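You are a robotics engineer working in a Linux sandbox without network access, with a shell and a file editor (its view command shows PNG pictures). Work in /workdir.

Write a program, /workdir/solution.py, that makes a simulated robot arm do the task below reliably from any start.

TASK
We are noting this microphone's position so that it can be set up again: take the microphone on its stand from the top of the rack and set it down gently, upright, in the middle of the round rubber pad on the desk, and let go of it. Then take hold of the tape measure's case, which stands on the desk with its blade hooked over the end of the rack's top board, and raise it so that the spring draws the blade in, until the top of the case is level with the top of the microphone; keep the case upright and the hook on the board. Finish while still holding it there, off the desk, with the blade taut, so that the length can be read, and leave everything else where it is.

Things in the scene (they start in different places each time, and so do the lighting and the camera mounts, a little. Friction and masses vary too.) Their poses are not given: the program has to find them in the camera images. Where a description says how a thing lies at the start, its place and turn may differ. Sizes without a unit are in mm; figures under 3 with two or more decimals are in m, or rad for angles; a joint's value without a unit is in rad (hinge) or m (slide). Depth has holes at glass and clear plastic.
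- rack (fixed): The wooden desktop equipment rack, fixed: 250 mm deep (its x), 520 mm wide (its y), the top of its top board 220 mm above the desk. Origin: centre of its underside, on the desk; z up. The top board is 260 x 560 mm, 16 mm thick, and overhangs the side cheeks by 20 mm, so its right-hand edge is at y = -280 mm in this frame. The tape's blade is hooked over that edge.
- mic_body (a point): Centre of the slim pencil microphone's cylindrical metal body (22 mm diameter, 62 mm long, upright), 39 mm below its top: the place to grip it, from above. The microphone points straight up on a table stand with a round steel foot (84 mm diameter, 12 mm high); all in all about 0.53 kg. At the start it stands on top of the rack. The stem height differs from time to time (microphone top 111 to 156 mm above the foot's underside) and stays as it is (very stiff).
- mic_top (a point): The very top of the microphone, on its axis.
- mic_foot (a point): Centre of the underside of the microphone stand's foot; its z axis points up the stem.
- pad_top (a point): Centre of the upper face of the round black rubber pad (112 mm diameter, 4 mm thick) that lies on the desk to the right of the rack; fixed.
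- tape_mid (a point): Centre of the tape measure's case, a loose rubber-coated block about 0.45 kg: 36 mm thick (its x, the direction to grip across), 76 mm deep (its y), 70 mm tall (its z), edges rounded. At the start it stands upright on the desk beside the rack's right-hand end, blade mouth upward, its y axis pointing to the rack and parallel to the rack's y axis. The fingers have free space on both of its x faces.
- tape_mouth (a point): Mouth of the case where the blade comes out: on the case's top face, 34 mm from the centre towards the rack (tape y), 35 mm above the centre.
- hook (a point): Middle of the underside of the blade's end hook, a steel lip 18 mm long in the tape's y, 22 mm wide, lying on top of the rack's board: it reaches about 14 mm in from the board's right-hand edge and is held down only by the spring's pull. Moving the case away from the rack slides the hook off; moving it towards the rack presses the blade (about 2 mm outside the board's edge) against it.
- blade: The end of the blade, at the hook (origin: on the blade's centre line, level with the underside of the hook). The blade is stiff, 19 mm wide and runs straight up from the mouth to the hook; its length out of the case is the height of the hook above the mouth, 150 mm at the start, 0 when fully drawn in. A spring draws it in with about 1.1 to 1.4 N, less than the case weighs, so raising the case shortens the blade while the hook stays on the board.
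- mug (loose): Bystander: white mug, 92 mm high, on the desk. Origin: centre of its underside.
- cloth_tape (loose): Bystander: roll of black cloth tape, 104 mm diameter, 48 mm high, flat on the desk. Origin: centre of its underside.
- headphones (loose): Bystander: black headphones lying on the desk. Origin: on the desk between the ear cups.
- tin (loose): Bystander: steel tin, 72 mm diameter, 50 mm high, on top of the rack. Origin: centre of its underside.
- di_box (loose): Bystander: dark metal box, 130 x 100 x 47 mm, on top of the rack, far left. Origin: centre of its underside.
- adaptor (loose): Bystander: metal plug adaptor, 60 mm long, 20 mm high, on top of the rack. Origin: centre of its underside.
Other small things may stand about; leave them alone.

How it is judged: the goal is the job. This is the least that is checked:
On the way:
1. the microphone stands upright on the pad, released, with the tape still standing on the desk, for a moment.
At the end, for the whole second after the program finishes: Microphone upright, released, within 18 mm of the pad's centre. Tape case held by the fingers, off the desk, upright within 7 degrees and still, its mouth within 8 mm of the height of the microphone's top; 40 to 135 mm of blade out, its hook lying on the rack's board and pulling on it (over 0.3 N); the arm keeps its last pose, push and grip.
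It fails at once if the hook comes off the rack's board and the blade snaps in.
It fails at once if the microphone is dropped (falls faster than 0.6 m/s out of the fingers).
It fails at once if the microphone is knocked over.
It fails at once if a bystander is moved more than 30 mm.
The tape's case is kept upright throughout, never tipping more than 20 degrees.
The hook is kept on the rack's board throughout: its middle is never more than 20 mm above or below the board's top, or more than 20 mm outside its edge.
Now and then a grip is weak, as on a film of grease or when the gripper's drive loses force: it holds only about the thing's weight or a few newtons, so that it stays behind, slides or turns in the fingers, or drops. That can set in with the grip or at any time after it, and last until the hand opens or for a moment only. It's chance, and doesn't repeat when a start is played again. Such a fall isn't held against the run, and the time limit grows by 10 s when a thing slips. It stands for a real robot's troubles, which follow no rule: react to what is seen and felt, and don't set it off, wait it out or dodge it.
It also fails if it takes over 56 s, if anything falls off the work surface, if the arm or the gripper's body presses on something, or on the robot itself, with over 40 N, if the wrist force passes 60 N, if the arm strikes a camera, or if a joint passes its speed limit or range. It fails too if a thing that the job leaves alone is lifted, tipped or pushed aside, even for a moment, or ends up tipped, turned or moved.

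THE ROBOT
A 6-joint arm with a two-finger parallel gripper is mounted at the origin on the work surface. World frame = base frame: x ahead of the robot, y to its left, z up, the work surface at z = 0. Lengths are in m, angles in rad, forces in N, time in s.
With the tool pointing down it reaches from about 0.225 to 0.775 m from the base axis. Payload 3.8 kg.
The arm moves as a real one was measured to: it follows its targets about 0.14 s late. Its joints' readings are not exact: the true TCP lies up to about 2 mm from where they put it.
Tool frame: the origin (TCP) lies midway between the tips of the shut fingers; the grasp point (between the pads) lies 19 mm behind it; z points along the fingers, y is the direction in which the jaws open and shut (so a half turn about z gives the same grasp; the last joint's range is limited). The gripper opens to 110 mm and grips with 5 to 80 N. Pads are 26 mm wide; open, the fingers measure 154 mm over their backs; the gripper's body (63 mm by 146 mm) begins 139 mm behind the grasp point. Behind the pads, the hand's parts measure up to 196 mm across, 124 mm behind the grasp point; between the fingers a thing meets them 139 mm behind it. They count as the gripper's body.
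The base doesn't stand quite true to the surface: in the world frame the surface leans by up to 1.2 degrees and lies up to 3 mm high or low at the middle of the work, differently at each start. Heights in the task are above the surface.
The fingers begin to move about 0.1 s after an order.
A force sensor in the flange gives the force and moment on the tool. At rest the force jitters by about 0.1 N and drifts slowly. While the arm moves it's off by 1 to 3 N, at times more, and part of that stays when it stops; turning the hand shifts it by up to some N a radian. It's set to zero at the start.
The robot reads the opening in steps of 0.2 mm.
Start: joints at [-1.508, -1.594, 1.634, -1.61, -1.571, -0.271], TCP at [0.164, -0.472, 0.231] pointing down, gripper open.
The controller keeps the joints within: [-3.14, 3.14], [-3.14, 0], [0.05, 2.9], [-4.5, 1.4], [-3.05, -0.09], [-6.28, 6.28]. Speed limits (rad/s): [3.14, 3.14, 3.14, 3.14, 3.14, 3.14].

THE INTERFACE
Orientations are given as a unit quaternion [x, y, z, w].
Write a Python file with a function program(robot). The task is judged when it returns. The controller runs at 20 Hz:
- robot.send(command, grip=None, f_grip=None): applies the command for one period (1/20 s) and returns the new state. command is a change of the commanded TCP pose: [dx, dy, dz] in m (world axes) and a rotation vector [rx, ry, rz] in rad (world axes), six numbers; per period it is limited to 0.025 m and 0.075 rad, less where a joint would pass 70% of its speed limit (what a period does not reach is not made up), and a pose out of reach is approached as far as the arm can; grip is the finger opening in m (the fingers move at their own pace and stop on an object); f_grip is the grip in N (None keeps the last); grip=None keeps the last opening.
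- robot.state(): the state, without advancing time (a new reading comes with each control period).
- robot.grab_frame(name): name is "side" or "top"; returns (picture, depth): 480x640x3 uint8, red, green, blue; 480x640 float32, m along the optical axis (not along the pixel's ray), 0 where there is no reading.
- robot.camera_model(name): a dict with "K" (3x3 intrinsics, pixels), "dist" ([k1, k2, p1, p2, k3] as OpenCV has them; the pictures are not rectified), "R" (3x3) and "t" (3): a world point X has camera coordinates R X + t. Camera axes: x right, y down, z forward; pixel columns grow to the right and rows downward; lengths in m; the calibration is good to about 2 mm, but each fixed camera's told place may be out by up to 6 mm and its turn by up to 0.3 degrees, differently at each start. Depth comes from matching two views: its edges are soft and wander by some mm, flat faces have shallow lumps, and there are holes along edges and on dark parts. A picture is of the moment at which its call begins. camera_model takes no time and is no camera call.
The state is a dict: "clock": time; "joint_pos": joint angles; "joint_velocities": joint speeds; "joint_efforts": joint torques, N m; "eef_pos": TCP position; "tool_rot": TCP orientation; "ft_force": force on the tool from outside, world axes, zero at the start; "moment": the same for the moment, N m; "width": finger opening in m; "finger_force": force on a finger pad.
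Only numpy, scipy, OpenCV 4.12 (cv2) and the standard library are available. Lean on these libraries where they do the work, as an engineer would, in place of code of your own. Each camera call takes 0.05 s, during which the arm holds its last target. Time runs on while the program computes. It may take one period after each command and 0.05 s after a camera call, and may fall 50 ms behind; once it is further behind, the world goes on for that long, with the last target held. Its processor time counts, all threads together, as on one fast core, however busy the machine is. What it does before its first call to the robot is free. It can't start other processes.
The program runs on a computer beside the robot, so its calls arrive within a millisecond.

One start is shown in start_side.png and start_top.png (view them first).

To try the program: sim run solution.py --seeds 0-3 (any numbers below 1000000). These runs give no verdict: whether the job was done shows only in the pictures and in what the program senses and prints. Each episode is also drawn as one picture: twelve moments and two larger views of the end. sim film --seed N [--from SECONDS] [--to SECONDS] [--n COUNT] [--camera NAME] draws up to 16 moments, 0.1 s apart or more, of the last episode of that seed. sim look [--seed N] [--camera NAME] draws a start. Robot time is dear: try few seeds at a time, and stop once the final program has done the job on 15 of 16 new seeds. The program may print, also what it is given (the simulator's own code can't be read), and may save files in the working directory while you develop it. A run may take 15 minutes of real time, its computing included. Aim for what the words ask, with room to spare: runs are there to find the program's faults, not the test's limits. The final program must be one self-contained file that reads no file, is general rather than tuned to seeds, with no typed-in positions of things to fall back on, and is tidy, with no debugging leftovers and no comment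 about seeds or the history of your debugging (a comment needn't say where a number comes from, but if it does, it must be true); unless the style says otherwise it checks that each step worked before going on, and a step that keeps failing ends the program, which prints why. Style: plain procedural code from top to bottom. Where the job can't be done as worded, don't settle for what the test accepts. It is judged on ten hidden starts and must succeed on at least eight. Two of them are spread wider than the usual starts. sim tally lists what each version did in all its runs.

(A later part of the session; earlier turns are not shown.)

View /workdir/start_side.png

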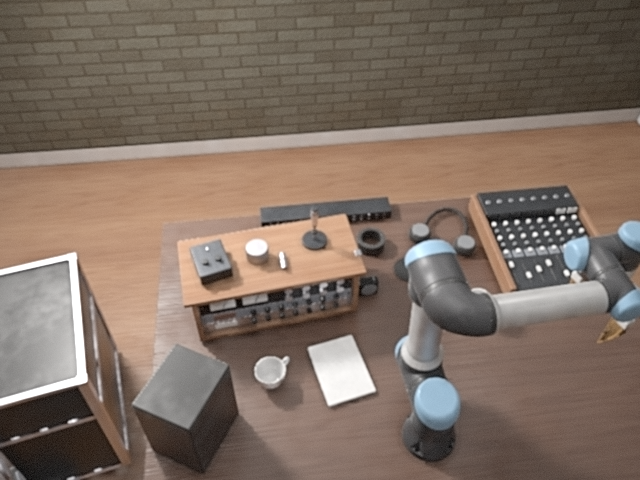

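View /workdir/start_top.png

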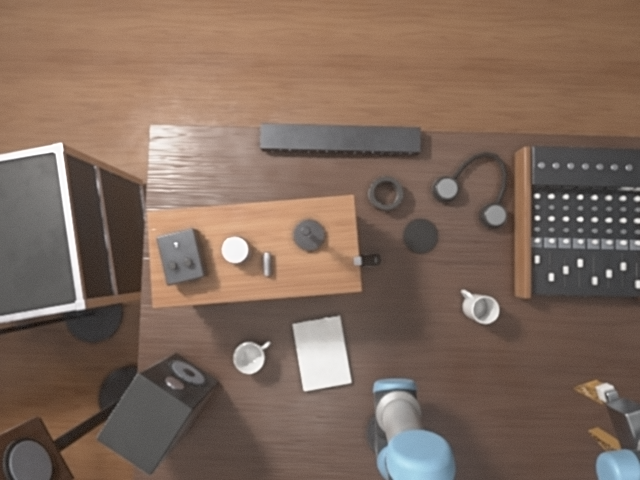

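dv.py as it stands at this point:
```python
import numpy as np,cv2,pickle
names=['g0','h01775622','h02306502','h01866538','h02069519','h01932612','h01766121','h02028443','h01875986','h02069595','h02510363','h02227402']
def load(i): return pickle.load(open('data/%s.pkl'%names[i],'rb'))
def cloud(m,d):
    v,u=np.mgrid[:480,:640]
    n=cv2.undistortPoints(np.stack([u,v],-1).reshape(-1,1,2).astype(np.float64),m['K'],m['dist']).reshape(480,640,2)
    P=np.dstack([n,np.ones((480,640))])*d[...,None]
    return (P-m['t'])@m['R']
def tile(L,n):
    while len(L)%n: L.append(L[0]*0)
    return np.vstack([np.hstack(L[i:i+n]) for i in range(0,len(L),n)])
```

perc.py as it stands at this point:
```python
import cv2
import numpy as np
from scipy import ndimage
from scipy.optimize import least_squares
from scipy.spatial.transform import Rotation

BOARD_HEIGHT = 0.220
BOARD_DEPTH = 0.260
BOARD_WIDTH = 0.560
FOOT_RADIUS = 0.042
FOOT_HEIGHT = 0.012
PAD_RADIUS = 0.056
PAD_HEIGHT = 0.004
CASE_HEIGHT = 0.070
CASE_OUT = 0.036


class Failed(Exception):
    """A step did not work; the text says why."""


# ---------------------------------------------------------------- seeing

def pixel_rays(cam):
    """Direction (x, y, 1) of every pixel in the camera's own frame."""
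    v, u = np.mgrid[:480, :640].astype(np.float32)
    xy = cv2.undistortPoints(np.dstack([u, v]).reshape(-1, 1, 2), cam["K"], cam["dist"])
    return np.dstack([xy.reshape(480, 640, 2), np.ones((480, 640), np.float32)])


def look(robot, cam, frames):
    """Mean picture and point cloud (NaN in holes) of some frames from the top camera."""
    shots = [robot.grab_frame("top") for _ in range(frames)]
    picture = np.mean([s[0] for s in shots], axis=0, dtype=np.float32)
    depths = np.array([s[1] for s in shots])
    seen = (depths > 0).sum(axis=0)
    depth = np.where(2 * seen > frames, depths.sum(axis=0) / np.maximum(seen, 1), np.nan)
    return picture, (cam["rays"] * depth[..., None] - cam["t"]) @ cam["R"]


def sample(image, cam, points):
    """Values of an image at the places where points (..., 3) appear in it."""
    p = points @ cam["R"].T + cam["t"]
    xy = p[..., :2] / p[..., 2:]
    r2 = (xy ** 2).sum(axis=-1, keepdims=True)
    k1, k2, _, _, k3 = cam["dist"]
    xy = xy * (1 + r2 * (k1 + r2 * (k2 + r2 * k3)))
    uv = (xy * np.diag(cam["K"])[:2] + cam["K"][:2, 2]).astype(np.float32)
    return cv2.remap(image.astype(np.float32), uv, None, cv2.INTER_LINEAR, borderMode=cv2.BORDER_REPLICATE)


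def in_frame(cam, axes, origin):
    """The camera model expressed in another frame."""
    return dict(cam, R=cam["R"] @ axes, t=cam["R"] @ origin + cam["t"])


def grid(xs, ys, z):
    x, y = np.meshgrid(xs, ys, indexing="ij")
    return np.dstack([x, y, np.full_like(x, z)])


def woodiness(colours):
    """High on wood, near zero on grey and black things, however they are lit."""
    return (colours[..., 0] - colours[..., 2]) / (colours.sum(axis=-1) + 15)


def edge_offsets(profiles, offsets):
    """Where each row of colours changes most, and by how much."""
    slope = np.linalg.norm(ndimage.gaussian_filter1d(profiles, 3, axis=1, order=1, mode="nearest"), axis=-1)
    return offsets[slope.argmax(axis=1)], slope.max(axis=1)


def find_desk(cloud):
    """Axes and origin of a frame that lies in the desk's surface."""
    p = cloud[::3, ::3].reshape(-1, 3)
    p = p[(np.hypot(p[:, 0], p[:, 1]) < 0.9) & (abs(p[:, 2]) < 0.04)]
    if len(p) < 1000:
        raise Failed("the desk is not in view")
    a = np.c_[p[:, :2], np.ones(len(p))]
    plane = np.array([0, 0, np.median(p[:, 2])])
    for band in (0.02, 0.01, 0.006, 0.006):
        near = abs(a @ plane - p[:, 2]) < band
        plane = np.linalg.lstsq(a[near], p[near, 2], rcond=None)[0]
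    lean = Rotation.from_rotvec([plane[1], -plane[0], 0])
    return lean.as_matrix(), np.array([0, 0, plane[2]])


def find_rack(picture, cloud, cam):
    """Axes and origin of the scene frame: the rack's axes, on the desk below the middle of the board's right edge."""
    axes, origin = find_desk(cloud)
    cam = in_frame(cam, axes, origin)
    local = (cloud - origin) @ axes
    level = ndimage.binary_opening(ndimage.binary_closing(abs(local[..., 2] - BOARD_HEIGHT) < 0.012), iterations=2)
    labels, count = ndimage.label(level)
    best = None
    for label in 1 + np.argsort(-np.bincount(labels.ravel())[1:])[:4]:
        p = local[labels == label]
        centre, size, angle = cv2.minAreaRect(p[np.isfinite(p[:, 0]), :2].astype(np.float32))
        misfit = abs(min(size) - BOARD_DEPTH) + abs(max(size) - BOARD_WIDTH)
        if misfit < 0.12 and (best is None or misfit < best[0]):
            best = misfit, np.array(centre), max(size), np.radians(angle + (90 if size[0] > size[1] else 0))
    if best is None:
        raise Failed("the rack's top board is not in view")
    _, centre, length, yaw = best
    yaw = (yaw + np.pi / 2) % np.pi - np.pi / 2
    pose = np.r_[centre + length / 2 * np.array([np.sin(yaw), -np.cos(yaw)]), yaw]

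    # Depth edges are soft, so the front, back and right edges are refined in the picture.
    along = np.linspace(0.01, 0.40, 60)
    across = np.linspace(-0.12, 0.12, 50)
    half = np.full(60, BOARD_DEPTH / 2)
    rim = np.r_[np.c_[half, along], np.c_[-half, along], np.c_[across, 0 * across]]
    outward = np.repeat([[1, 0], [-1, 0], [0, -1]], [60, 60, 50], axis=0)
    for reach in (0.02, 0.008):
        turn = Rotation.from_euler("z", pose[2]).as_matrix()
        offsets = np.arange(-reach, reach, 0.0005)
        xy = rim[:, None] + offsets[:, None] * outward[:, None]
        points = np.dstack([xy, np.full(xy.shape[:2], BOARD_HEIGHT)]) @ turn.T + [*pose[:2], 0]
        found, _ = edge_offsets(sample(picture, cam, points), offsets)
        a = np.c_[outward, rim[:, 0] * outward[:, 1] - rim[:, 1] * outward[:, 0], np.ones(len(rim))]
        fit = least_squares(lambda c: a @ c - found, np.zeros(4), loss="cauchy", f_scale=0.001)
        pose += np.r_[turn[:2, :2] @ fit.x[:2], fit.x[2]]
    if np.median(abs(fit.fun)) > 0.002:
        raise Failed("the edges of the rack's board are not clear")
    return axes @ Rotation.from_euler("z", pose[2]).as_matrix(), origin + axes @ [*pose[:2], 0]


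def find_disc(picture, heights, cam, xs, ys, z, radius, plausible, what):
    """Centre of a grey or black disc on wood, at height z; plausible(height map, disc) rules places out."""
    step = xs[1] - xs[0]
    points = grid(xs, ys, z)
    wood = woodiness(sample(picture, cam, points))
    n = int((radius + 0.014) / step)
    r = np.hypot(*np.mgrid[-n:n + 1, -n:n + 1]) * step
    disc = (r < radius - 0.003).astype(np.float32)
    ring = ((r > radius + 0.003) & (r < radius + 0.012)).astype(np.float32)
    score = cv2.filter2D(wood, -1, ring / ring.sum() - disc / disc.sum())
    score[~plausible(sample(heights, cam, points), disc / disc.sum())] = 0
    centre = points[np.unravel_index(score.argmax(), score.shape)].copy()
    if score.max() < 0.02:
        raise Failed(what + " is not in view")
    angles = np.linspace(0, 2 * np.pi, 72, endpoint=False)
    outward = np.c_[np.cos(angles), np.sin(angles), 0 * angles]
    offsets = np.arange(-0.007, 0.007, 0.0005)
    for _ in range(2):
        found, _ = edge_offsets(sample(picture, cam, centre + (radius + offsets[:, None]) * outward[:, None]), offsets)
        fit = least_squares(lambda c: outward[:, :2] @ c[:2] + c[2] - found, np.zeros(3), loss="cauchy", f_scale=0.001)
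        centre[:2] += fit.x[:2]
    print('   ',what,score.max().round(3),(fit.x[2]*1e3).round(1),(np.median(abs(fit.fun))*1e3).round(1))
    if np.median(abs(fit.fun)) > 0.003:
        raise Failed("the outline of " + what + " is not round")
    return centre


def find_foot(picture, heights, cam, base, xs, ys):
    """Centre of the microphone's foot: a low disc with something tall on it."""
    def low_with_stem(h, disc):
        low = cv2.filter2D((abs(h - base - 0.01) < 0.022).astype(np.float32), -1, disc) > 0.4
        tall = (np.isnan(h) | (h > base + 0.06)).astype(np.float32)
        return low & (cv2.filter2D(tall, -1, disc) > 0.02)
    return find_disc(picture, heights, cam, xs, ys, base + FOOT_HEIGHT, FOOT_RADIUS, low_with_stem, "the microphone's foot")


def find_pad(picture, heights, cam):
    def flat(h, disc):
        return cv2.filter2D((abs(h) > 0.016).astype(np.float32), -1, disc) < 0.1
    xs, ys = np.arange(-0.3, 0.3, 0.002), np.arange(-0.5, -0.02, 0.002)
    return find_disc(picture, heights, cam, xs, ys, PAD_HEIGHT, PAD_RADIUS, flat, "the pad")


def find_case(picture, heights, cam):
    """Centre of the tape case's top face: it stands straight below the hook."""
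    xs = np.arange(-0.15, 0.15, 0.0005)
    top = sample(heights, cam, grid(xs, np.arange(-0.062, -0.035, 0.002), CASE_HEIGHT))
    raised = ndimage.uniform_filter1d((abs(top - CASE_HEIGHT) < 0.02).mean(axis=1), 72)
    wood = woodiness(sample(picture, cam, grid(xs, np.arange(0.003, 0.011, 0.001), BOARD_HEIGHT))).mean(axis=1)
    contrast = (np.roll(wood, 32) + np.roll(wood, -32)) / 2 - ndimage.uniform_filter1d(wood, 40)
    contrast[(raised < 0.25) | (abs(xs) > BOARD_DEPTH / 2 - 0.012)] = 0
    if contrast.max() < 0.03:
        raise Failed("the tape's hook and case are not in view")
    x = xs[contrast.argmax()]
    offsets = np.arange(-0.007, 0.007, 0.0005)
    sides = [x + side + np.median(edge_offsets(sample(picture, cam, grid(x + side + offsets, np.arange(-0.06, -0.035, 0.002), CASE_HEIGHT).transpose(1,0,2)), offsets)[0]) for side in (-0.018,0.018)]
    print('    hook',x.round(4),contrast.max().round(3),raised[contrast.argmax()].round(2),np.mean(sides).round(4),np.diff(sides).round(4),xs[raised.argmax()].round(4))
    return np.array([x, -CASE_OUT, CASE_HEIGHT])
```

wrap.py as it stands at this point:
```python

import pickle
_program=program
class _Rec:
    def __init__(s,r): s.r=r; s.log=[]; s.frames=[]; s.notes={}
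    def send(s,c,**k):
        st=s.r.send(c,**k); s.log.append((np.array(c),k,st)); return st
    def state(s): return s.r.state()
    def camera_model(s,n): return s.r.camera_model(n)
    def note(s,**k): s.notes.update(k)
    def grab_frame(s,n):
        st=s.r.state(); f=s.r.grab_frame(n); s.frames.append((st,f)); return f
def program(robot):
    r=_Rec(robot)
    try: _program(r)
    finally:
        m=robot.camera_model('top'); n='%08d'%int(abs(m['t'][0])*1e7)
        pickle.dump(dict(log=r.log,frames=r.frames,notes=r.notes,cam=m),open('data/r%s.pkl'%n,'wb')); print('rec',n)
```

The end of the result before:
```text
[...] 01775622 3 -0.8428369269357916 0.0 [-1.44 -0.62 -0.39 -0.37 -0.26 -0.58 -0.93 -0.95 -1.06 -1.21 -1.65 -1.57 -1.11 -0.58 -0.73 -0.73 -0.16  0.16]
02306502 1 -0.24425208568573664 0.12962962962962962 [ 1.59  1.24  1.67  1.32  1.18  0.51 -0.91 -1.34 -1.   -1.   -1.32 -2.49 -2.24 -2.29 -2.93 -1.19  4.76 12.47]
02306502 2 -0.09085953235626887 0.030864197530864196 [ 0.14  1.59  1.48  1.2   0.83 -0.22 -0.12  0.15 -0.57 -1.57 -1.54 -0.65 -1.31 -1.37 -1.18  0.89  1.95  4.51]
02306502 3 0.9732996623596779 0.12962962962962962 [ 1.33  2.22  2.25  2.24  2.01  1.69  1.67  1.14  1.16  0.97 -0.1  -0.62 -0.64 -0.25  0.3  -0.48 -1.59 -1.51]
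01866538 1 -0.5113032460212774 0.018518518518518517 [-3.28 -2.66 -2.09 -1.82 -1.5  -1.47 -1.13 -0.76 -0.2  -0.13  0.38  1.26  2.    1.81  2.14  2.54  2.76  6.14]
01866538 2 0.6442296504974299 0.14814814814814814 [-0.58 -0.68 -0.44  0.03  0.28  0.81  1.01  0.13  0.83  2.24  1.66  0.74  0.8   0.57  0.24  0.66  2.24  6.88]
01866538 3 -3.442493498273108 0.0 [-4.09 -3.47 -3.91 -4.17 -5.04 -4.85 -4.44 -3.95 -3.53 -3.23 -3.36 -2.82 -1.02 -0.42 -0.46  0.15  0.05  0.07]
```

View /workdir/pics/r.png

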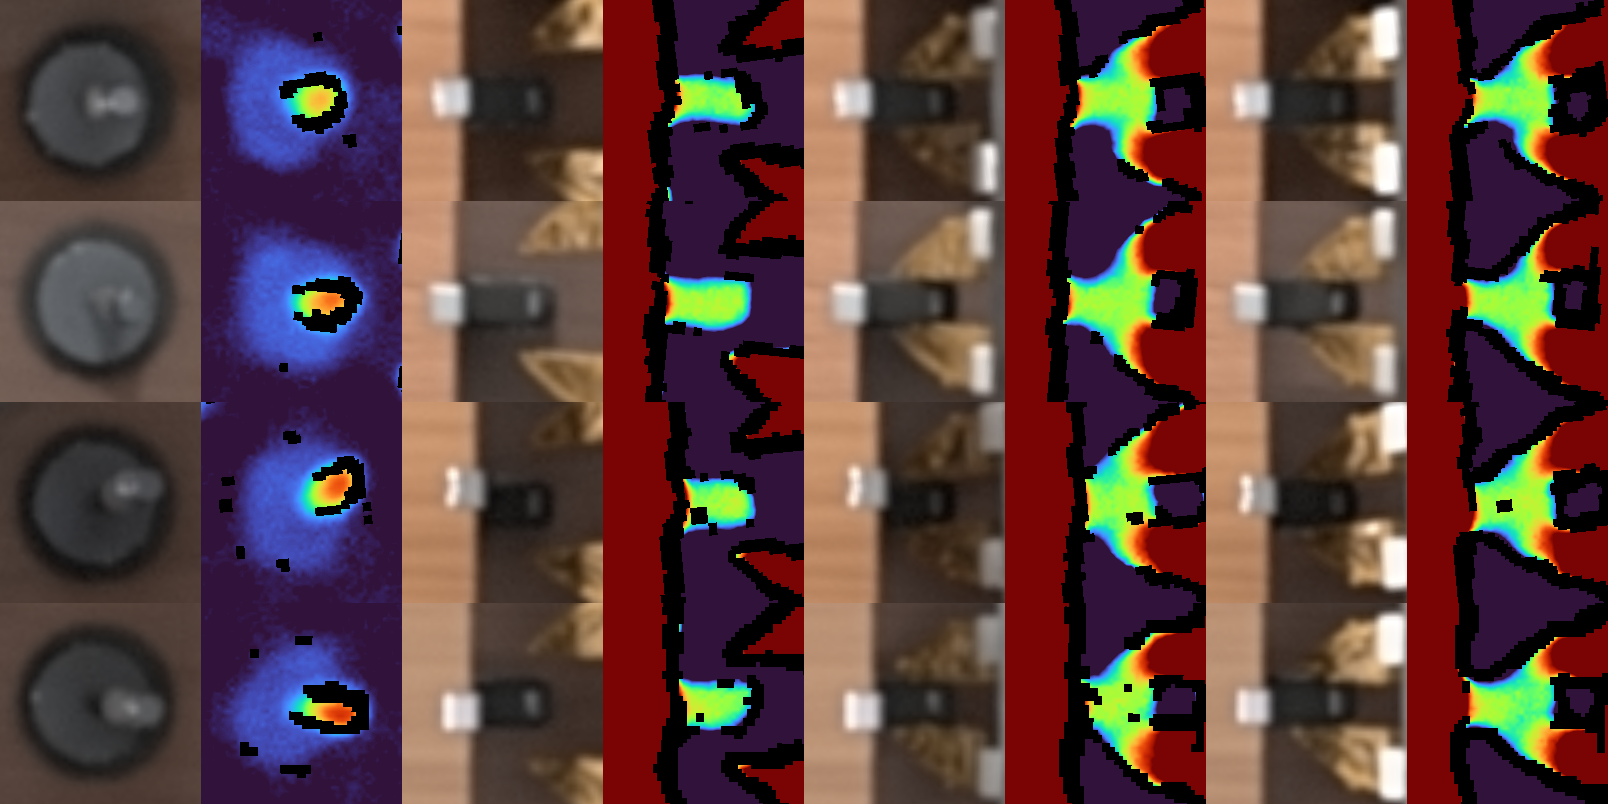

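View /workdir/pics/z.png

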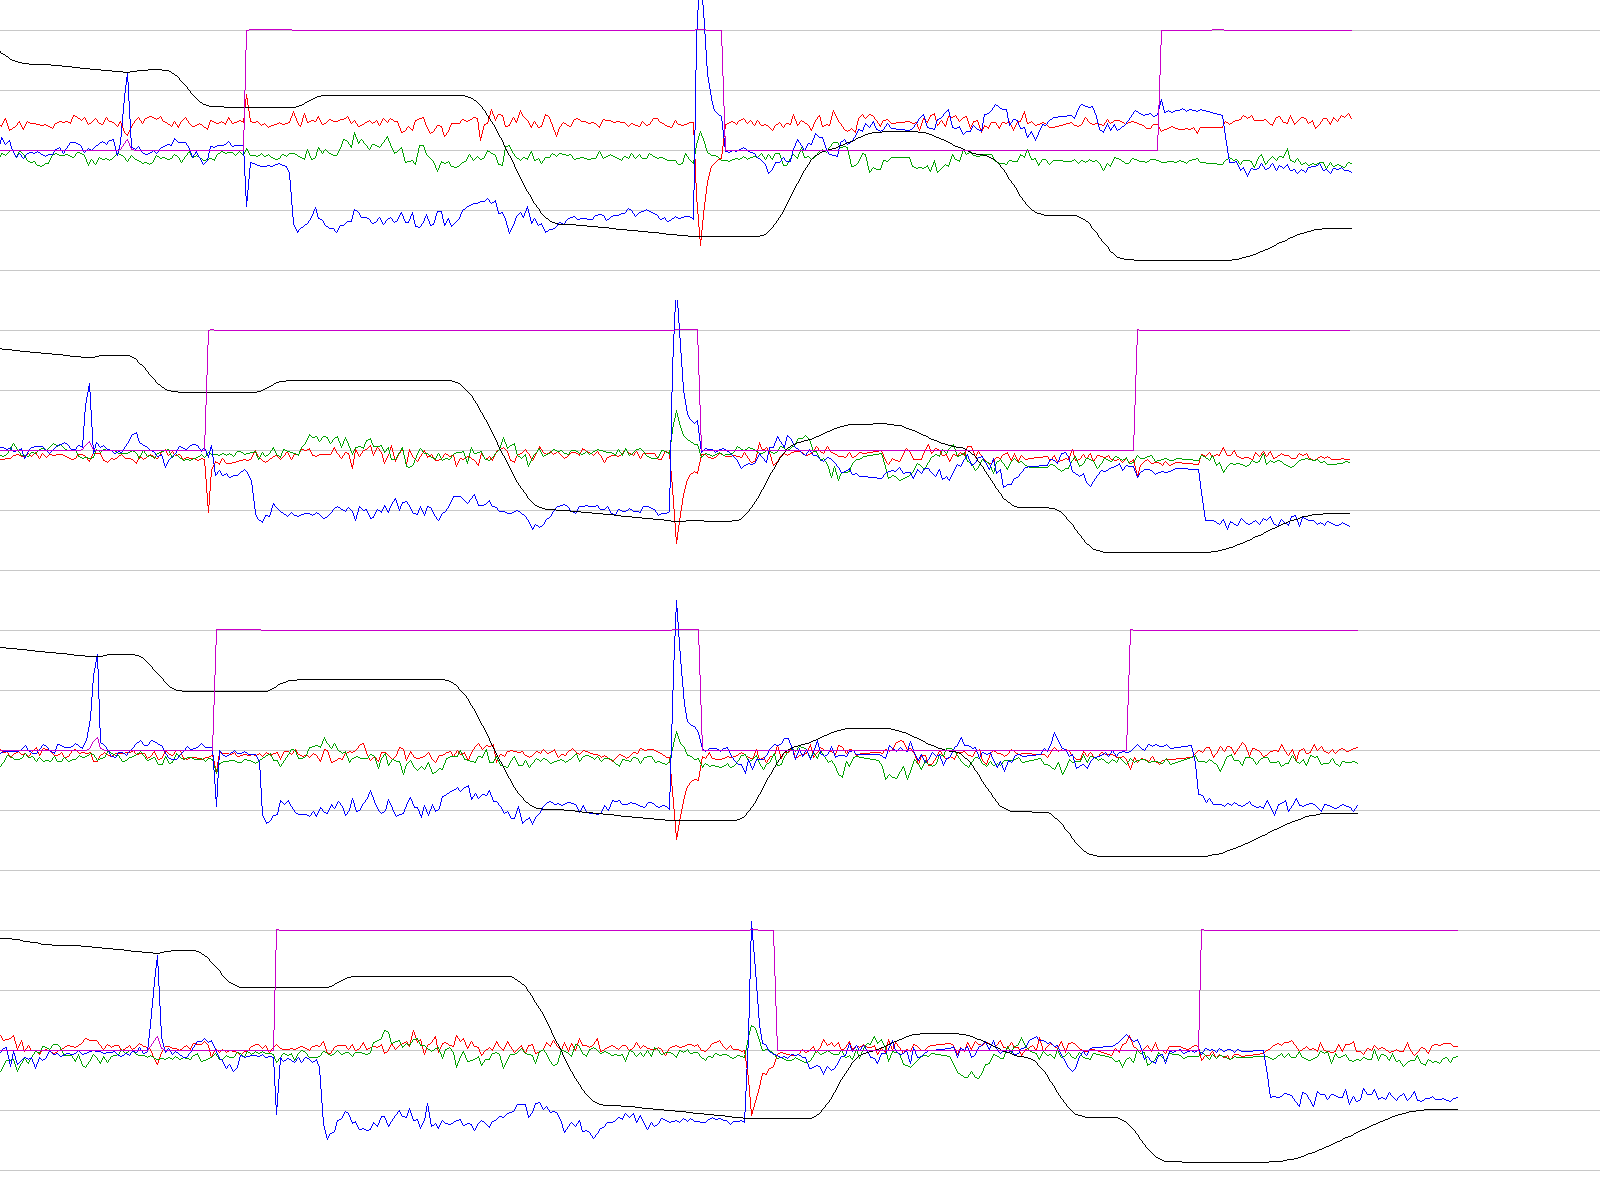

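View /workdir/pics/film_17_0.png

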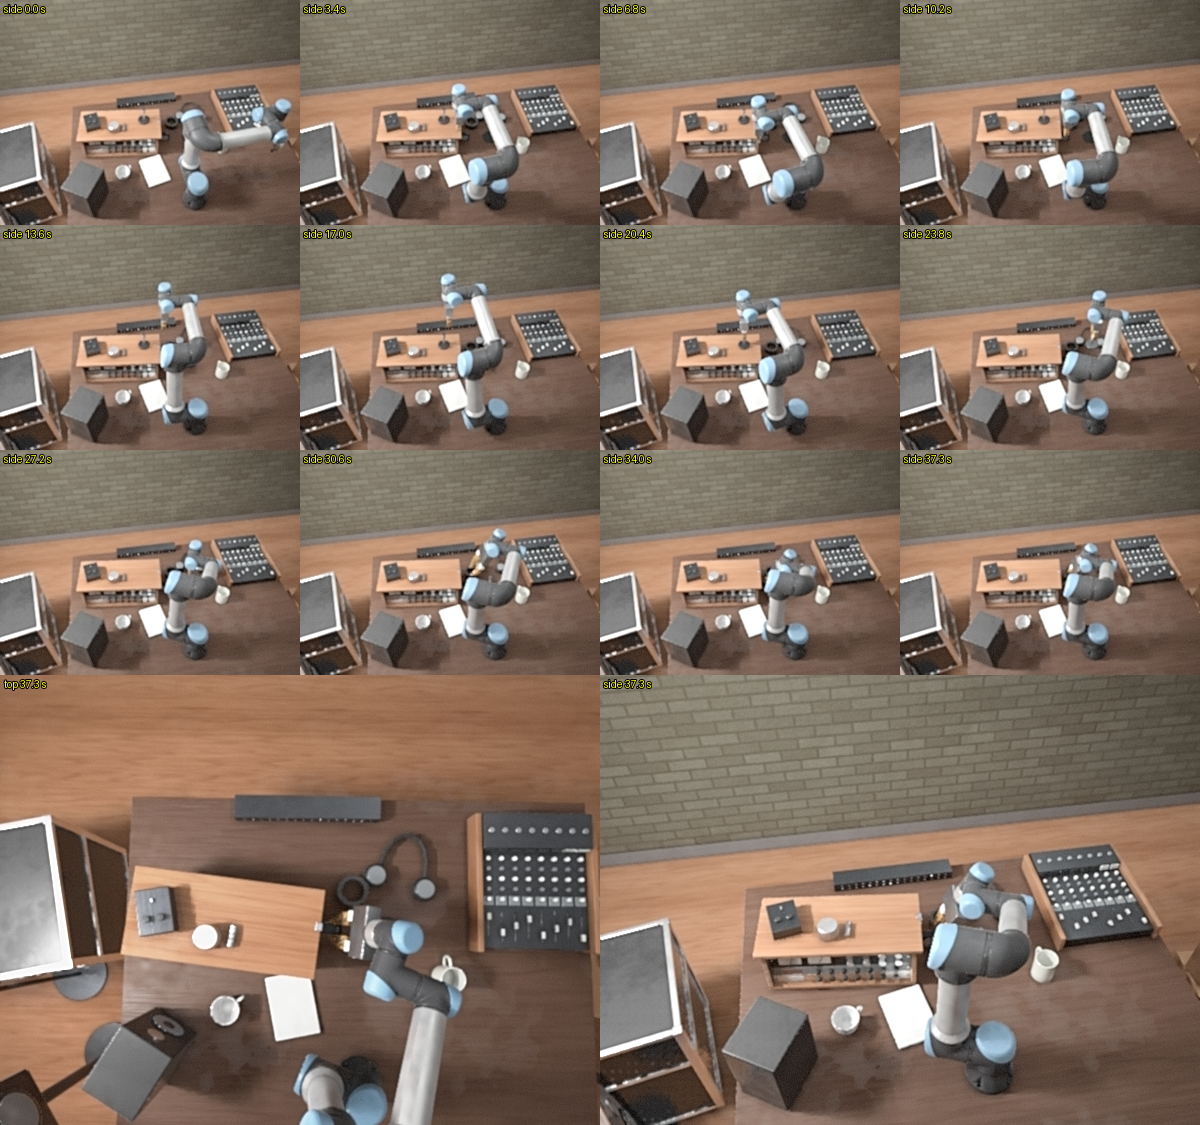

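```bash
cd /workdir; cat > solution.py <<'E'
"""Move the microphone from the rack to the pad, then hold the tape's case level with the microphone's top.

The top camera finds the things. Its pose is only roughly known, so the shut fingers touch the
rack's corner to tie the picture to the arm, and touch the microphone's top to measure its height.

Positions are in the scene frame: the rack's axes (x to its back, y to its left, z up from the desk),
with the origin on the desk below the middle of the top board's right-hand edge.
"""
import cv2
import numpy as np
from scipy import ndimage
from scipy.optimize import least_squares
from scipy.spatial import cKDTree
from scipy.spatial.transform import Rotation

# The things
BOARD_HEIGHT = 0.220
BOARD_DEPTH = 0.260
BOARD_WIDTH = 0.560
FOOT_RADIUS = 0.042
FOOT_HEIGHT = 0.012
MIC_DIAMETER = 0.022
MIC_HEIGHTS = (0.111, 0.156)
MIC_GRIP_BELOW_TOP = 0.039
PAD_RADIUS = 0.056
PAD_HEIGHT = 0.004
CASE_THICKNESS = 0.036
CASE_HEIGHT = 0.070
CASE_Y = -0.036
# From the middle of the case's underside to where its weight and the blade's pull balance
CASE_GRIP = np.array([0.0, -0.013, 0.043])

# The hand
PERIOD = 0.05
TIP_TO_GRASP = 0.019
FINGER_HALF_WIDTH = 0.013
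EDGE_TOUCH_DEPTH = 0.008
FINGER_THICKNESS = 0.0057  # at EDGE_TOUCH_DEPTH from the tip
OPENING = 0.060
GRIP_FORCE = 40.0
MAX_GRIP_FORCE = 80.0
UP = np.array([0.0, 0.0, 1.0])
UPRIGHT = Rotation.from_matrix([[0, 1, 0], [1, 0, 0], [0, 0, -1]])
# Leaning away from the rack keeps the hand clear of the blade and shows the camera what it holds.
LEANING = Rotation.from_euler("x", 25, degrees=True) * UPRIGHT

TRIES = 4
PAD_TOLERANCE = 0.009
SLIP_TOLERANCE = 0.0045
HOOK_TOLERANCE = 0.005


# ---------------------------------------------------------------- seeing

def top_camera(robot):
    """The top camera's model, with the direction (x, y, 1) of each pixel."""
    cam = robot.camera_model("top")
    v, u = np.mgrid[:480, :640].astype(np.float32)
    xy = cv2.undistortPoints(np.dstack([u, v]).reshape(-1, 1, 2), cam["K"], cam["dist"])
    return dict(cam, rays=np.dstack([xy.reshape(480, 640, 2), np.ones((480, 640), np.float32)]))


def in_frame(cam, axes, origin):
    """The camera model expressed in another frame."""
    return dict(cam, R=cam["R"] @ axes, t=cam["R"] @ origin + cam["t"])


def look(robot, cam, frames=4):
    """Mean picture and point cloud (NaN in holes) of a few frames."""
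    shots = [robot.grab_frame("top") for _ in range(frames)]
    picture = np.mean([s[0] for s in shots], axis=0, dtype=np.float32)
    depths = np.array([s[1] for s in shots])
    seen = (depths > 0).sum(axis=0)
    depth = np.where(2 * seen > frames, depths.sum(axis=0) / np.maximum(seen, 1), np.nan)
    return picture, (cam["rays"] * depth[..., None] - cam["t"]) @ cam["R"]


def grid(xs, ys, z):
    x, y = np.meshgrid(xs, ys, indexing="ij")
    return np.dstack([x, y, np.full_like(x, z)])


def sample(image, cam, points):
    """Values of an image at the places where a 2-D array of points appears in it."""
    p = points @ cam["R"].T + cam["t"]
    xy = p[..., :2] / p[..., 2:]
    r2 = (xy ** 2).sum(axis=-1, keepdims=True)
    k1, k2, _, _, k3 = cam["dist"]
    xy = xy * (1 + r2 * (k1 + r2 * (k2 + r2 * k3)))
    uv = (xy * np.diag(cam["K"])[:2] + cam["K"][:2, 2]).astype(np.float32)
    return cv2.remap(image.astype(np.float32), uv, None, cv2.INTER_LINEAR, borderMode=cv2.BORDER_REPLICATE)


def woodiness(colours):
    """High on wood and near zero on grey and black things, in light or shadow."""
    return (colours[..., 0] - colours[..., 2]) / (colours.sum(axis=-1) + 15)


def material(colours):
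    """Two channels in which a change of material counts for more than a shadow."""
    return np.dstack([8 * woodiness(colours), np.log(colours.sum(axis=-1) + 15)])


def edge_offsets(profiles, offsets):
    """The offset at which each row of colours changes most."""
    slope = ndimage.gaussian_filter1d(profiles, 3, axis=1, order=1, mode="nearest")
    return offsets[np.linalg.norm(slope, axis=-1).argmax(axis=1)]


def ring(inner, outer, step):
    """A kernel that averages between two radii."""
    n = int(outer / step) + 1
    r = np.hypot(*np.mgrid[-n:n + 1, -n:n + 1]) * step
    mask = ((r >= inner) & (r <= outer)).astype(np.float32)
    return mask / mask.sum()


def fit_circle(picture, cam, centre, radius):
    """Refine the centre of a level disc from its outline; None if there is no such outline."""
    angles = np.linspace(0, 2 * np.pi, 72, endpoint=False)
    outward = np.c_[np.cos(angles), np.sin(angles), 0 * angles]
    offsets = np.arange(-0.007, 0.007, 0.0005)
    for _ in range(2):
        points = centre + (radius + offsets[:, None]) * outward[:, None]
        found = edge_offsets(material(sample(picture, cam, points)), offsets)
        fit = least_squares(lambda c: outward[:, :2] @ c[:2] + c[2] - found, np.zeros(3),
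                            loss="cauchy", f_scale=0.001)
        centre = centre + [*fit.x[:2], 0]
    return centre if np.median(abs(fit.fun)) < 0.0025 else None


def find_desk(cloud):
    """Axes and origin of a frame that lies in the desk's surface."""
    p = cloud[::3, ::3].reshape(-1, 3)
    p = p[(np.hypot(p[:, 0], p[:, 1]) < 0.9) & (abs(p[:, 2]) < 0.04)]
    if len(p) < 1000:
        raise RuntimeError("the desk is not in view")
    a = np.c_[p[:, :2], np.ones(len(p))]
    plane = np.array([0, 0, np.median(p[:, 2])])
    for band in (0.02, 0.01, 0.006, 0.006):
        near = abs(a @ plane - p[:, 2]) < band
        plane = np.linalg.lstsq(a[near], p[near, 2], rcond=None)[0]
    return Rotation.from_rotvec([plane[1], -plane[0], 0]).as_matrix(), plane[2] * UP


def find_rack(picture, cloud, cam):
    """Axes and origin of the scene frame, as the camera sees it."""
    axes, origin = find_desk(cloud)
    cam = in_frame(cam, axes, origin)
    cloud = (cloud - origin) @ axes
    level = ndimage.binary_closing(abs(cloud[..., 2] - BOARD_HEIGHT) < 0.012)
    labels, _ = ndimage.label(ndimage.binary_opening(level, iterations=2))
    patches = []
    for label in 1 + np.argsort(-np.bincount(labels.ravel())[1:])[:4]:
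        p = cloud[(labels == label) & np.isfinite(cloud[..., 2])]
        centre, size, angle = cv2.minAreaRect(p[:, :2].astype(np.float32))
        misfit = abs(min(size) - BOARD_DEPTH) + abs(max(size) - BOARD_WIDTH)
        patches.append((misfit, centre, max(size), np.radians(angle + (90 if size[0] > size[1] else 0))))
    if not patches or min(patches)[0] > 0.15:
        raise RuntimeError("the rack's top board is not in view")
    _, centre, length, yaw = min(patches)
    yaw = (yaw + np.pi / 2) % np.pi - np.pi / 2
    place = np.array([centre[0] + length / 2 * np.sin(yaw), centre[1] - length / 2 * np.cos(yaw), 0])

    # Depth edges are soft, so the back, front and right edges are refined in the picture.
    along, across, half = np.linspace(0.01, 0.40, 50), np.linspace(-0.12, 0.12, 50), np.full(50, BOARD_DEPTH / 2)
    rim = np.c_[np.r_[half, -half, across], np.r_[along, along, 0 * across], np.full(150, BOARD_HEIGHT)]
    outward = np.repeat([[1, 0, 0], [-1, 0, 0], [0, -1, 0]], 50, axis=0)
    effect = np.c_[outward[:, :2], np.cross(rim, outward)[:, 2], np.ones(150)]
    for reach in (0.02, 0.008):
        turn = Rotation.from_euler("z", yaw).as_matrix()
        offsets = np.arange(-reach, reach, 0.0005)
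        points = (rim[:, None] + offsets[:, None] * outward[:, None]) @ turn.T + place
        found = edge_offsets(sample(picture, cam, points), offsets)
        fit = least_squares(lambda c: effect @ c - found, np.zeros(4), loss="cauchy", f_scale=0.001)
        place, yaw = place + turn @ [*fit.x[:2], 0], yaw + fit.x[2]
    if np.median(abs(fit.fun)) > 0.002:
        raise RuntimeError("the edges of the rack's board are not clear")
    return axes @ Rotation.from_euler("z", yaw).as_matrix(), origin + axes @ place


def find_pad(picture, cloud, cam):
    """Centre of the pad's upper face: a flat black disc on the desk, right of the rack."""
    step = 0.002
    points = grid(np.arange(-0.3, 0.3, step), np.arange(-0.5, -0.02, step), PAD_HEIGHT)
    wood = woodiness(sample(picture, cam, points))
    raised = (abs(sample(cloud[..., 2], cam, points)) > 0.016).astype(np.float32)
    inside, around = ring(0, PAD_RADIUS - 0.003, step), ring(PAD_RADIUS + 0.003, PAD_RADIUS + 0.012, step)
    score = cv2.filter2D(wood, -1, around) - cv2.filter2D(wood, -1, inside)
    score[cv2.filter2D(raised, -1, inside) > 0.1] = 0
    pad = fit_circle(picture, cam, points.reshape(-1, 3)[score.argmax()], PAD_RADIUS)
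    if score.max() < 0.02 or pad is None:
        raise RuntimeError("the pad is not in view")
    return pad


def find_mic(picture, cloud, cam, base):
    """The microphone standing at about height base: the centre of its underside and its rough height, or None."""
    p = cloud[(abs(cloud[..., 0]) < 0.3) & (abs(cloud[..., 1]) < BOARD_WIDTH) & (cloud[..., 2] > base + 0.07)]
    p = p[p[:, 2] < base + MIC_HEIGHTS[1] + 0.025]
    if len(p) == 0:
        return None
    tree = cKDTree(p[:, :2])
    close = tree.query_ball_point(p[:, :2], 0.016, return_length=True)
    wide = tree.query_ball_point(p[:, :2], 0.040, return_length=True)
    slim = np.where(p[:, 2] > base + 0.09, 2 * close - wide, 0)
    if slim.max() < 6:
        return None
    stem = p[tree.query_ball_point(p[slim.argmax(), :2], 0.016)]
    stem = stem[np.argsort(stem[:, 2])[-12:]]

    # The foot is the best circle near the slim, tall thing.
    step = 0.001
    x, y, top = stem.mean(axis=0)
    span = np.arange(-0.07, 0.07, step)
    points = grid(x + span, y + span, base + FOOT_HEIGHT)
    edges = np.linalg.norm(np.gradient(material(sample(picture, cam, points)), axis=(0, 1)), axis=(0, 3))
    score = cv2.filter2D(np.sqrt(edges), -1, ring(FOOT_RADIUS - 0.0015, FOOT_RADIUS + 0.0015, step))
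    score[np.hypot(points[..., 0] - x, points[..., 1] - y) > 0.014] = 0
    foot = fit_circle(picture, cam, points.reshape(-1, 3)[score.argmax()], FOOT_RADIUS)
    return None if foot is None else (foot - FOOT_HEIGHT * UP, top - base)


def find_hook(picture, cloud, cam):
    """x of the hook's middle and y of its inner end: a grey lip on the board with the case below it."""
    xs = np.arange(-0.15, 0.15, 0.0005)
    beside = sample(cloud[..., 2], cam, grid(xs, np.arange(-0.06, -0.035, 0.002), CASE_HEIGHT))
    raised = ndimage.uniform_filter1d((beside > CASE_HEIGHT - 0.015).mean(axis=1), 72)
    wood = woodiness(sample(picture, cam, grid(xs, np.arange(0.002, 0.009, 0.001), BOARD_HEIGHT))).mean(axis=1)
    contrast = (np.roll(wood, 32) + np.roll(wood, -32)) / 2 - ndimage.uniform_filter1d(wood, 40)
    contrast[(raised < 0.25) | (abs(xs) > BOARD_DEPTH / 2 - 0.015)] = 0
    if contrast.max() < 0.025:
        raise RuntimeError("the tape's hook is not seen on the board")
    x = xs[contrast.argmax()]
    ys = np.arange(0.003, 0.026, 0.00025)
    wood = woodiness(sample(picture, cam, grid(x + np.arange(-0.006, 0.0061, 0.002), ys, BOARD_HEIGHT))).mean(axis=0)
    return np.array([x, ys[wood < (wood.min() + wood[-1]) / 2][-1]])


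def height_at(cloud, centre, half_size, ceiling):
    """Height of the surface seen within a rectangle and below a ceiling; NaN if there is none."""
    inside = (abs(cloud[..., :2] - centre) < half_size).all(axis=-1) & (cloud[..., 2] < ceiling)
    return np.median(cloud[inside, 2]) if inside.sum() >= 8 else np.nan


def foot_underside(cloud, foot):
    """Seen height of the underside of the microphone's foot, which is expected at foot."""
    return height_at(cloud, foot[:2] + [0, 0.024], [0.02, 0.008], foot[2] + 0.04) - FOOT_HEIGHT


def case_underside(cloud, case):
    """Seen height of the underside of the tape's case, which is expected at case."""
    return height_at(cloud, case[:2] + [0, -0.005], [0.010, 0.019], case[2] + CASE_HEIGHT + 0.02) - CASE_HEIGHT


# ---------------------------------------------------------------- moving

def read(arm, state):
    arm["tcp"] = (state["eef_pos"] - arm["origin"]) @ arm["axes"]
    arm["forces"].append(state["ft_force"] @ arm["axes"])
    arm["width"], arm["squeeze"] = state["width"], state["finger_force"]


def take_over(robot, axes, origin):
    """The record of the arm's commanded pose (pos, rot) and latest readings, in the scene frame."""
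    state = robot.state()
    arm = {"robot": robot, "axes": axes, "origin": origin, "forces": [],
           "rot": Rotation.from_matrix(axes.T) * Rotation.from_quat(state["tool_rot"])}
    read(arm, state)
    arm["pos"] = arm["tcp"]
    return arm


def step(arm, pos, rot, **fingers):
    """Command a pose for one period."""
    turn = (rot * arm["rot"].inv()).as_rotvec()
    read(arm, arm["robot"].send(np.r_[arm["axes"] @ (pos - arm["pos"]), arm["axes"] @ turn], **fingers))
    arm["pos"], arm["rot"] = pos, rot


def hold(arm, seconds, **fingers):
    for _ in range(round(seconds / PERIOD)):
        step(arm, arm["pos"], arm["rot"], **fingers)


def settle(arm):
    """Wait for the arm to catch up with its command."""
    hold(arm, 0.25)
    if np.linalg.norm(arm["tcp"] - arm["pos"]) > 0.005:
        raise RuntimeError("the arm did not get to where it was sent")


def move(arm, goal, rot=None, speed=0.45, accel=1.4, stop_if=None, **fingers):
    """Move smoothly in a straight line; False if stop_if(arm) cut the move short."""
    start, start_rot, way = arm["pos"], arm["rot"], goal - arm["pos"]
    turn = np.zeros(3) if rot is None else (rot * start_rot.inv()).as_rotvec()
    length = np.linalg.norm(way)
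    seconds = max(1.5 * length / speed, np.sqrt(6 * length / accel), 1.6 * np.linalg.norm(turn), PERIOD)
    for u in np.linspace(0, 1, int(np.ceil(seconds / PERIOD)) + 1)[1:]:
        share = u * u * (3 - 2 * u)
        step(arm, start + share * way, Rotation.from_rotvec(share * turn) * start_rot, **fingers)
        if stop_if is not None and stop_if(arm):
            return False
        if np.linalg.norm(arm["forces"][-1]) > 30:
            step(arm, arm["tcp"], arm["rot"])
            raise RuntimeError("the hand ran into something")
    return True


def creep(arm, direction, travel, speed, back_off):
    """Advance slowly until something pushes back, then back off; the TCP at contact, or None."""
    for _ in range(int(travel / speed / PERIOD)):
        step(arm, arm["pos"] + direction * speed * PERIOD, arm["rot"])
        if (np.median(arm["forces"][-8:-1], axis=0) - arm["forces"][-1]) @ direction > 2.5:
            contact = arm["tcp"]
            step(arm, contact - back_off * direction, arm["rot"])
            return contact
    return None


def touch(arm, direction, travel, what, speed=0.015):
    """The TCP at which the shut fingers meet a thing."""
    settle(arm)
    contact = creep(arm, np.array(direction, float), travel, speed, 0.004)
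    if contact is None:
        raise RuntimeError(f"felt nothing where {what} should be")
    return contact


# ---------------------------------------------------------------- holding

def tcp_for(grasp_point):
    return grasp_point + LEANING.apply([0, 0, TIP_TO_GRASP])


def close_on(arm, grasp_point, thickness):
    """Bring the open fingers around a thing and close them; True if they squeeze something that thick."""
    move(arm, tcp_for(grasp_point), LEANING, accel=0.8, grip=OPENING)
    settle(arm)
    arm["unloaded"], arm["thickness"] = np.mean(arm["forces"][-3:], axis=0)[2], thickness
    hold(arm, 0.5, grip=0.0, f_grip=GRIP_FORCE)
    return abs(arm["width"] - thickness) < 0.005 and arm["squeeze"] > GRIP_FORCE / 2


def lost(arm):
    """The fingers have closed past the thing."""
    return arm["width"] < arm["thickness"] - 0.008


def slipping(arm):
    """The thing is gone, the squeeze has faded, or the hand no longer carries the weight."""
    load = arm["unloaded"] - np.mean(arm["forces"][-2:], axis=0)[2]
    return lost(arm) or arm["squeeze"] < GRIP_FORCE / 2 or load < 1.5


def set_down(arm, gap):
    """Lower the held thing, seen to be gap above its support, and let go; the TCP at contact, or None."""
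    contact = None
    if gap > 0.004 and not lost(arm):
        if move(arm, arm["pos"] - max(gap - 0.007, 0) * UP, speed=0.12, accel=0.6, stop_if=lost):
            hold(arm, 0.1)
            contact = creep(arm, -UP, 0.016, 0.009, 0.0003)
        hold(arm, 0.15)
    hold(arm, 0.45, grip=OPENING, f_grip=GRIP_FORCE)
    return contact


# ---------------------------------------------------------------- the steps of the job

def survey(robot):
    """Find the rack, the microphone, the pad and the hook while the arm is out of the way."""
    world_cam = top_camera(robot)
    for _ in range(TRIES):
        try:
            picture, cloud = look(robot, world_cam, 6)
            axes, origin = find_rack(picture, cloud, world_cam)
            cam, cloud = in_frame(world_cam, axes, origin), (cloud - origin) @ axes
            mic = find_mic(picture, cloud, cam, BOARD_HEIGHT)
            if mic is None:
                raise RuntimeError("the microphone is not seen on the rack")
            return axes, origin, cam, mic, find_pad(picture, cloud, cam), find_hook(picture, cloud, cam)
        except RuntimeError as error:
            reason = error
    raise reason


def touch_off_rack(arm):
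    """Feel the board's top, front and right edge, and shift the arm's scene frame to agree with them."""
    front = -BOARD_DEPTH / 2
    move(arm, np.array([front + 0.02, -0.06, BOARD_HEIGHT + 0.06]), UPRIGHT, grip=0.0, f_grip=GRIP_FORCE)
    move(arm, np.array([front + 0.02, 0.018, BOARD_HEIGHT + 0.016]))
    z = touch(arm, -UP, 0.04, "the board's top")[2]
    move(arm, np.array([front - 0.024, 0.018, z + 0.010]))
    move(arm, np.array([front - 0.024, 0.018, z - EDGE_TOUCH_DEPTH]))
    x = touch(arm, [1, 0, 0], 0.04, "the board's front edge")[0]
    move(arm, np.array([x - 0.008, -0.031, z - EDGE_TOUCH_DEPTH]))
    move(arm, np.array([x + 0.022, -0.031, z - EDGE_TOUCH_DEPTH]))
    y = touch(arm, [0, 1, 0], 0.04, "the board's right edge")[1]
    shift = np.array([x + FINGER_THICKNESS - front, y + FINGER_HALF_WIDTH, z - BOARD_HEIGHT])
    if np.abs(shift[:2]).max() > 0.016:
        raise RuntimeError("the rack is not felt where it is seen")
    arm["origin"], arm["pos"] = arm["origin"] + arm["axes"] @ shift, arm["pos"] - shift
    print(f"rack felt {np.round(shift * 1000, 1)} mm from where it is seen")


def measure_mic(arm, foot, rough_height):
    """Height of the microphone, by touching its top."""
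    clear = foot[2] + MIC_HEIGHTS[1] + 0.015
    move(arm, np.array([arm["pos"][0], -0.025, clear]))
    move(arm, np.array([*foot[:2], clear]))
    move(arm, foot + min(rough_height + 0.020, MIC_HEIGHTS[1] + 0.006) * UP)
    height = touch(arm, -UP, 0.045, "the microphone's top", 0.012)[2] - foot[2]
    if not MIC_HEIGHTS[0] - 0.005 < height < MIC_HEIGHTS[1] + 0.005:
        raise RuntimeError(f"the microphone feels {height * 1000:.0f} mm high, which it cannot be")
    move(arm, foot + (height + 0.012) * UP)
    print(f"microphone is {height * 1000:.1f} mm high")
    return height


def carry_mic(arm, cam, foot, height, pad):
    """One try at taking the microphone to the pad; it ends with the fingers open."""
    def tcp_with_foot_at(place):
        return tcp_for(place + (height - MIC_GRIP_BELOW_TOP) * UP)

    def seen_gap(support):
        """How far the foot is above a support: as seen, or as commanded if it is hidden."""
        settle(arm)
        expected = arm["pos"] - tcp_with_foot_at(np.zeros(3))
        return np.fmin(foot_underside(look(arm["robot"], cam, 2)[1], expected), expected[2] + 0.003) - support

    if not close_on(arm, foot + (height - MIC_GRIP_BELOW_TOP) * UP, MIC_DIAMETER):
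        print("no firm grip on the microphone")
        set_down(arm, 0)
        return
    lift = 0.022
    move(arm, tcp_with_foot_at(foot + lift * UP), accel=0.6)
    gap = seen_gap(foot[2])
    if slipping(arm) or gap < lift - 0.008:
        print(f"the microphone slipped on lifting ({gap * 1000:.0f} mm up)")
        set_down(arm, gap)
        return

    # From the desk, the way to the pad may lead over low things.
    level = foot[2] + lift
    if np.linalg.norm(foot[:2] - pad[:2]) > PAD_RADIUS:
        level = max(level, CASE_HEIGHT + lift)
    above_pad = tcp_with_foot_at(np.array([*pad[:2], level]))
    if not (move(arm, tcp_with_foot_at(np.array([*foot[:2], level])), accel=0.6, stop_if=slipping)
            and move(arm, above_pad, speed=0.35, accel=0.9, stop_if=slipping)):
        print("the microphone is slipping on the way")
        hold(arm, 0.1, f_grip=MAX_GRIP_FORCE)
        over_board = (arm["pos"] - tcp_with_foot_at(np.zeros(3)))[1] > FOOT_RADIUS
        if lost(arm) or over_board:
            set_down(arm, seen_gap(BOARD_HEIGHT) if over_board else 0)
            return
        move(arm, above_pad, speed=0.35, accel=0.9, stop_if=lost)

    # Stop short by as much as the microphone could have slid, and look how high it hangs.
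    if not lost(arm):
        move(arm, tcp_with_foot_at(np.array([*pad[:2], min(level, pad[2] + 0.055)])),
             speed=0.35, accel=0.8, stop_if=lost)
    if lost(arm):
        print("the microphone slid out of the fingers")
    set_down(arm, seen_gap(pad[2]))


def find_released_mic(arm, cam, height, pad):
    """Draw the hand back from the microphone and see where it stands."""
    on_rack = arm["pos"][1] > -FOOT_RADIUS
    clear = max((BOARD_HEIGHT if on_rack else pad[2]) + height + 0.045, arm["pos"][2])
    move(arm, np.array([*arm["pos"][:2], clear]))
    for _ in range(TRIES):
        move(arm, arm["pos"] + [0, -0.045, 0.02])
        settle(arm)
        picture, cloud = look(arm["robot"], cam)
        for base in (BOARD_HEIGHT, pad[2]) if on_rack else (pad[2],):
            mic = find_mic(picture, cloud, cam, base)
            if mic is not None and abs(mic[1] - height) < 0.03:
                return mic[0]
    raise RuntimeError("the microphone is not seen standing upright")


def place_mic(arm, cam, foot, height, pad):
    """Stand the microphone in the middle of the pad."""
    for _ in range(TRIES):
        move(arm, tcp_for(foot + (height + 0.030) * UP), LEANING, grip=OPENING)
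        carry_mic(arm, cam, foot, height, pad)
        foot = find_released_mic(arm, cam, height, pad)
        miss = np.linalg.norm(foot - pad)
        print(f"microphone stands {miss * 1000:.1f} mm from the middle of the pad")
        if miss < PAD_TOLERANCE:
            return
        move(arm, np.array([*tcp_for(foot)[:2], arm["pos"][2]]))
    raise RuntimeError("could not get the microphone to the middle of the pad")


def raise_case(arm, cam, first_hook, top):
    """Hold the tape's case with its top at the given height and its hook on the board."""
    lift = top - CASE_HEIGHT
    hook, camera_error = first_hook, 0.0
    move(arm, np.array([hook[0], -0.075, max(top + 0.04, 0.2)]), LEANING, grip=OPENING)
    for _ in range(TRIES):
        move(arm, np.array([hook[0], -0.060, CASE_HEIGHT + 0.03]))
        settle(arm)
        hook = find_hook(*look(arm["robot"], cam), cam)
        case = np.array([hook[0], CASE_Y + hook[1] - first_hook[1], 0])
        if not close_on(arm, case + CASE_GRIP, CASE_THICKNESS):
            print("no firm grip on the case")
            set_down(arm, 0)
            continue
        start = arm["pos"][2]

        # A short lift shows that the case comes along, and returns it to its first distance from the rack.
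        for level in (0.015, lift):
            held = np.array([hook[0], CASE_Y, level])
            firm = move(arm, tcp_for(held + CASE_GRIP), speed=0.07, accel=0.4,
                        stop_if=slipping if level == lift else lost)
            settle(arm)
            held[2] = arm["pos"][2] - start
            picture, cloud = look(arm["robot"], cam, 5)
            sag = held[2] - case_underside(cloud, held)
            hook_shift = find_hook(picture, cloud, cam)[1] - first_hook[1]
            hold(arm, 0.1)
            print(f"hand raised {held[2] * 1000:.1f} mm: case seen {sag * 1000:.1f} mm low, "
                  f"hook moved {hook_shift * 1000:.1f} mm")
            allowed = SLIP_TOLERANCE if level == lift else 0.007
            if not (firm and not slipping(arm) and abs(sag - camera_error) < allowed
                    and hook_shift > -HOOK_TOLERANCE):
                break
        else:
            return

        print("the case seems to have slipped: setting it down to grip it again")
        contact = set_down(arm, held[2] - sag)
        # If it meets the desk where it left it, it had not slid and the sag was the camera's error.
        if contact is not None and abs(contact[2] - start) < 0.0015 and abs(sag) < 0.008:
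            camera_error = sag
    raise RuntimeError("could not hold the case level with the microphone's top")


def program(robot):
    try:
        axes, origin, cam, (foot, rough_height), pad, hook = survey(robot)
        arm = take_over(robot, axes, origin)
        touch_off_rack(arm)
        height = measure_mic(arm, foot, rough_height)
        place_mic(arm, cam, foot, height, pad)
        raise_case(arm, cam, hook, pad[2] + height)
        print("done: the case is held level with the microphone's top")
    except RuntimeError as error:
        print("stopped:", error)
E
cat > t5.py <<'E'
from dv import load,tile
from solution import *
import time,pickle
np.set_printoptions(precision=4,suppress=True)
class Rb:
    def __init__(s,f,m): s.f=f;s.m=m;s.i=0
    def grab_frame(s,n): s.i+=1; return s.f[s.i%len(s.f)]
    def camera_model(s,n): return s.m
for i in range(12):
    d=load(i);t=time.time();r=survey(Rb(d['top'],d['top_m']));print(i,r[3:],round(time.time()-t,2))
for n in '01939950 01775622 02306502 01866538'.split():
    d=pickle.load(open('data/r%s.pkl'%n,'rb'));fr=[f[1] for f in d['frames']]
    ax,o,cam,mic,pad,hook=survey(Rb(fr[:5],d['cam']));H=d['notes']['H']
    t=time.time();m=find_mic(*look(Rb(fr[5:9],0),cam),cam,.004);print(n,H,mic[0]-d['notes']['foot'],mic[1],m[0]-pad,m[1],time.time()-t)
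    for g,z in ((fr[9:13],0),(fr[13:18],0),(fr[18:23],H-.066)):
        p,c=look(Rb(g,0),cam);print('   ',find_hook(p,c,cam)-hook,round(1e3*(case_underside(c,np.array([hook[0],CASE_Y,z]))-z),1))
E
python3 t5.py
```

```text
0 ((array([-0.2857, -0.1301,  0.22  ]), np.float64(0.17920476521637854)), array([ 0.0328, -0.23  ,  0.004 ]), array([0.0225, 0.0178])) 0.28
1 ((array([0.0547, 0.1498, 0.22  ]), np.float64(0.12929425618979876)), array([-0.0551, -0.2417,  0.004 ]), array([-0.021,  0.015])) 0.28
2 ((array([-0.2509, -0.522 ,  0.22  ]), np.float64(0.1806708894144641)), array([ 0.0467, -0.2207,  0.004 ]), array([0.0045, 0.0173])) 0.3
3 ((array([-0.2839, -0.5104,  0.22  ]), np.float64(0.18014586824939124)), array([-0.0343, -0.2216,  0.004 ]), array([-0.041 ,  0.0185])) 0.43
4 ((array([-0.0136,  0.1101,  0.22  ]), np.float64(0.14618396644915668)), array([-0.0225, -0.248 ,  0.004 ]), array([-0.045,  0.018])) 0.34
5 ((array([0.0545, 0.1086, 0.22  ]), np.float64(0.14108871633409595)), array([-0.0227, -0.2345,  0.004 ]), array([-0.045,  0.015])) 0.3
6 ((array([-0.2473, -0.4845,  0.22  ]), np.float64(0.17813554300697462)), array([ 0.0071, -0.2236,  0.004 ]), array([0.0125, 0.0145])) 0.26
7 ((array([-0.2121, -0.4627,  0.22  ]), np.float64(0.1796191119987877)), array([ 0.0488, -0.2138,  0.004 ]), array([-0.023 ,  0.0178])) 0.27
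8 ((array([-0.0507,  0.104 ,  0.22  ]), np.float64(0.1238341394923417)), array([-0.0393, -0.2273,  0.004 ]), array([0.0285, 0.0185])) 0.29
9 ((array([0.0236, 0.0944, 0.22  ]), np.float64(0.14184475271381006)), array([-0.0323, -0.2212,  0.004 ]), array([0.0145, 0.016 ])) 0.29
10 ((array([-0.0105,  0.1552,  0.22  ]), np.float64(0.10830111207278811)), array([ 0.0284, -0.2062,  0.004 ]), array([0.019, 0.017])) 0.28
11 ((array([-0.2561, -0.5635,  0.22  ]), np.float64(0.17541113299895708)), array([ 0.0101, -0.2325,  0.004 ]), array([-0.0365,  0.0175])) 0.26
01939950 0.11894550722187844 [-0.3145 -0.2357 -0.012 ] 0.17791093246348336 [-0.0032  0.0086  0.    ] 0.10820628482410209 0.07944774627685547
    [-0.0005  0.    ] -2.0
    [-0.001  0.   ] 0.3
    [-0.001  0.   ] -1.6
01775622 0.13076793212747442 [ 0.0022  0.0001 -0.012 ] 0.12934250159618635 [-0.2337  0.6786  0.    ] 0.176169846982171 0.04648733139038086
    [0. 0.] 0.1
    [0. 0.] -0.2
    [0. 0.] -0.9
02306502 0.13891296847652582 [-0.2569 -0.6668 -0.012 ] 0.18072308574977589 [-0.0006  0.0024  0.    ] 0.13223171852022844 0.047502994537353516
    [0.     0.0005] -0.4
    [0.     0.0005] -0.0
    [0.     0.0005] 0.9
01866538 0.15406942921871683 [-0.3069 -0.6746 -0.012 ] 0.1802630297460692 [-0.0012  0.0055  0.    ] 0.14063101715714035 0.04355049133300781
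    [ 0.     -0.0003] -0.3
    [ 0.001  -0.0003] 0.7
    [ 0.0005 -0.0005] -3.4
```

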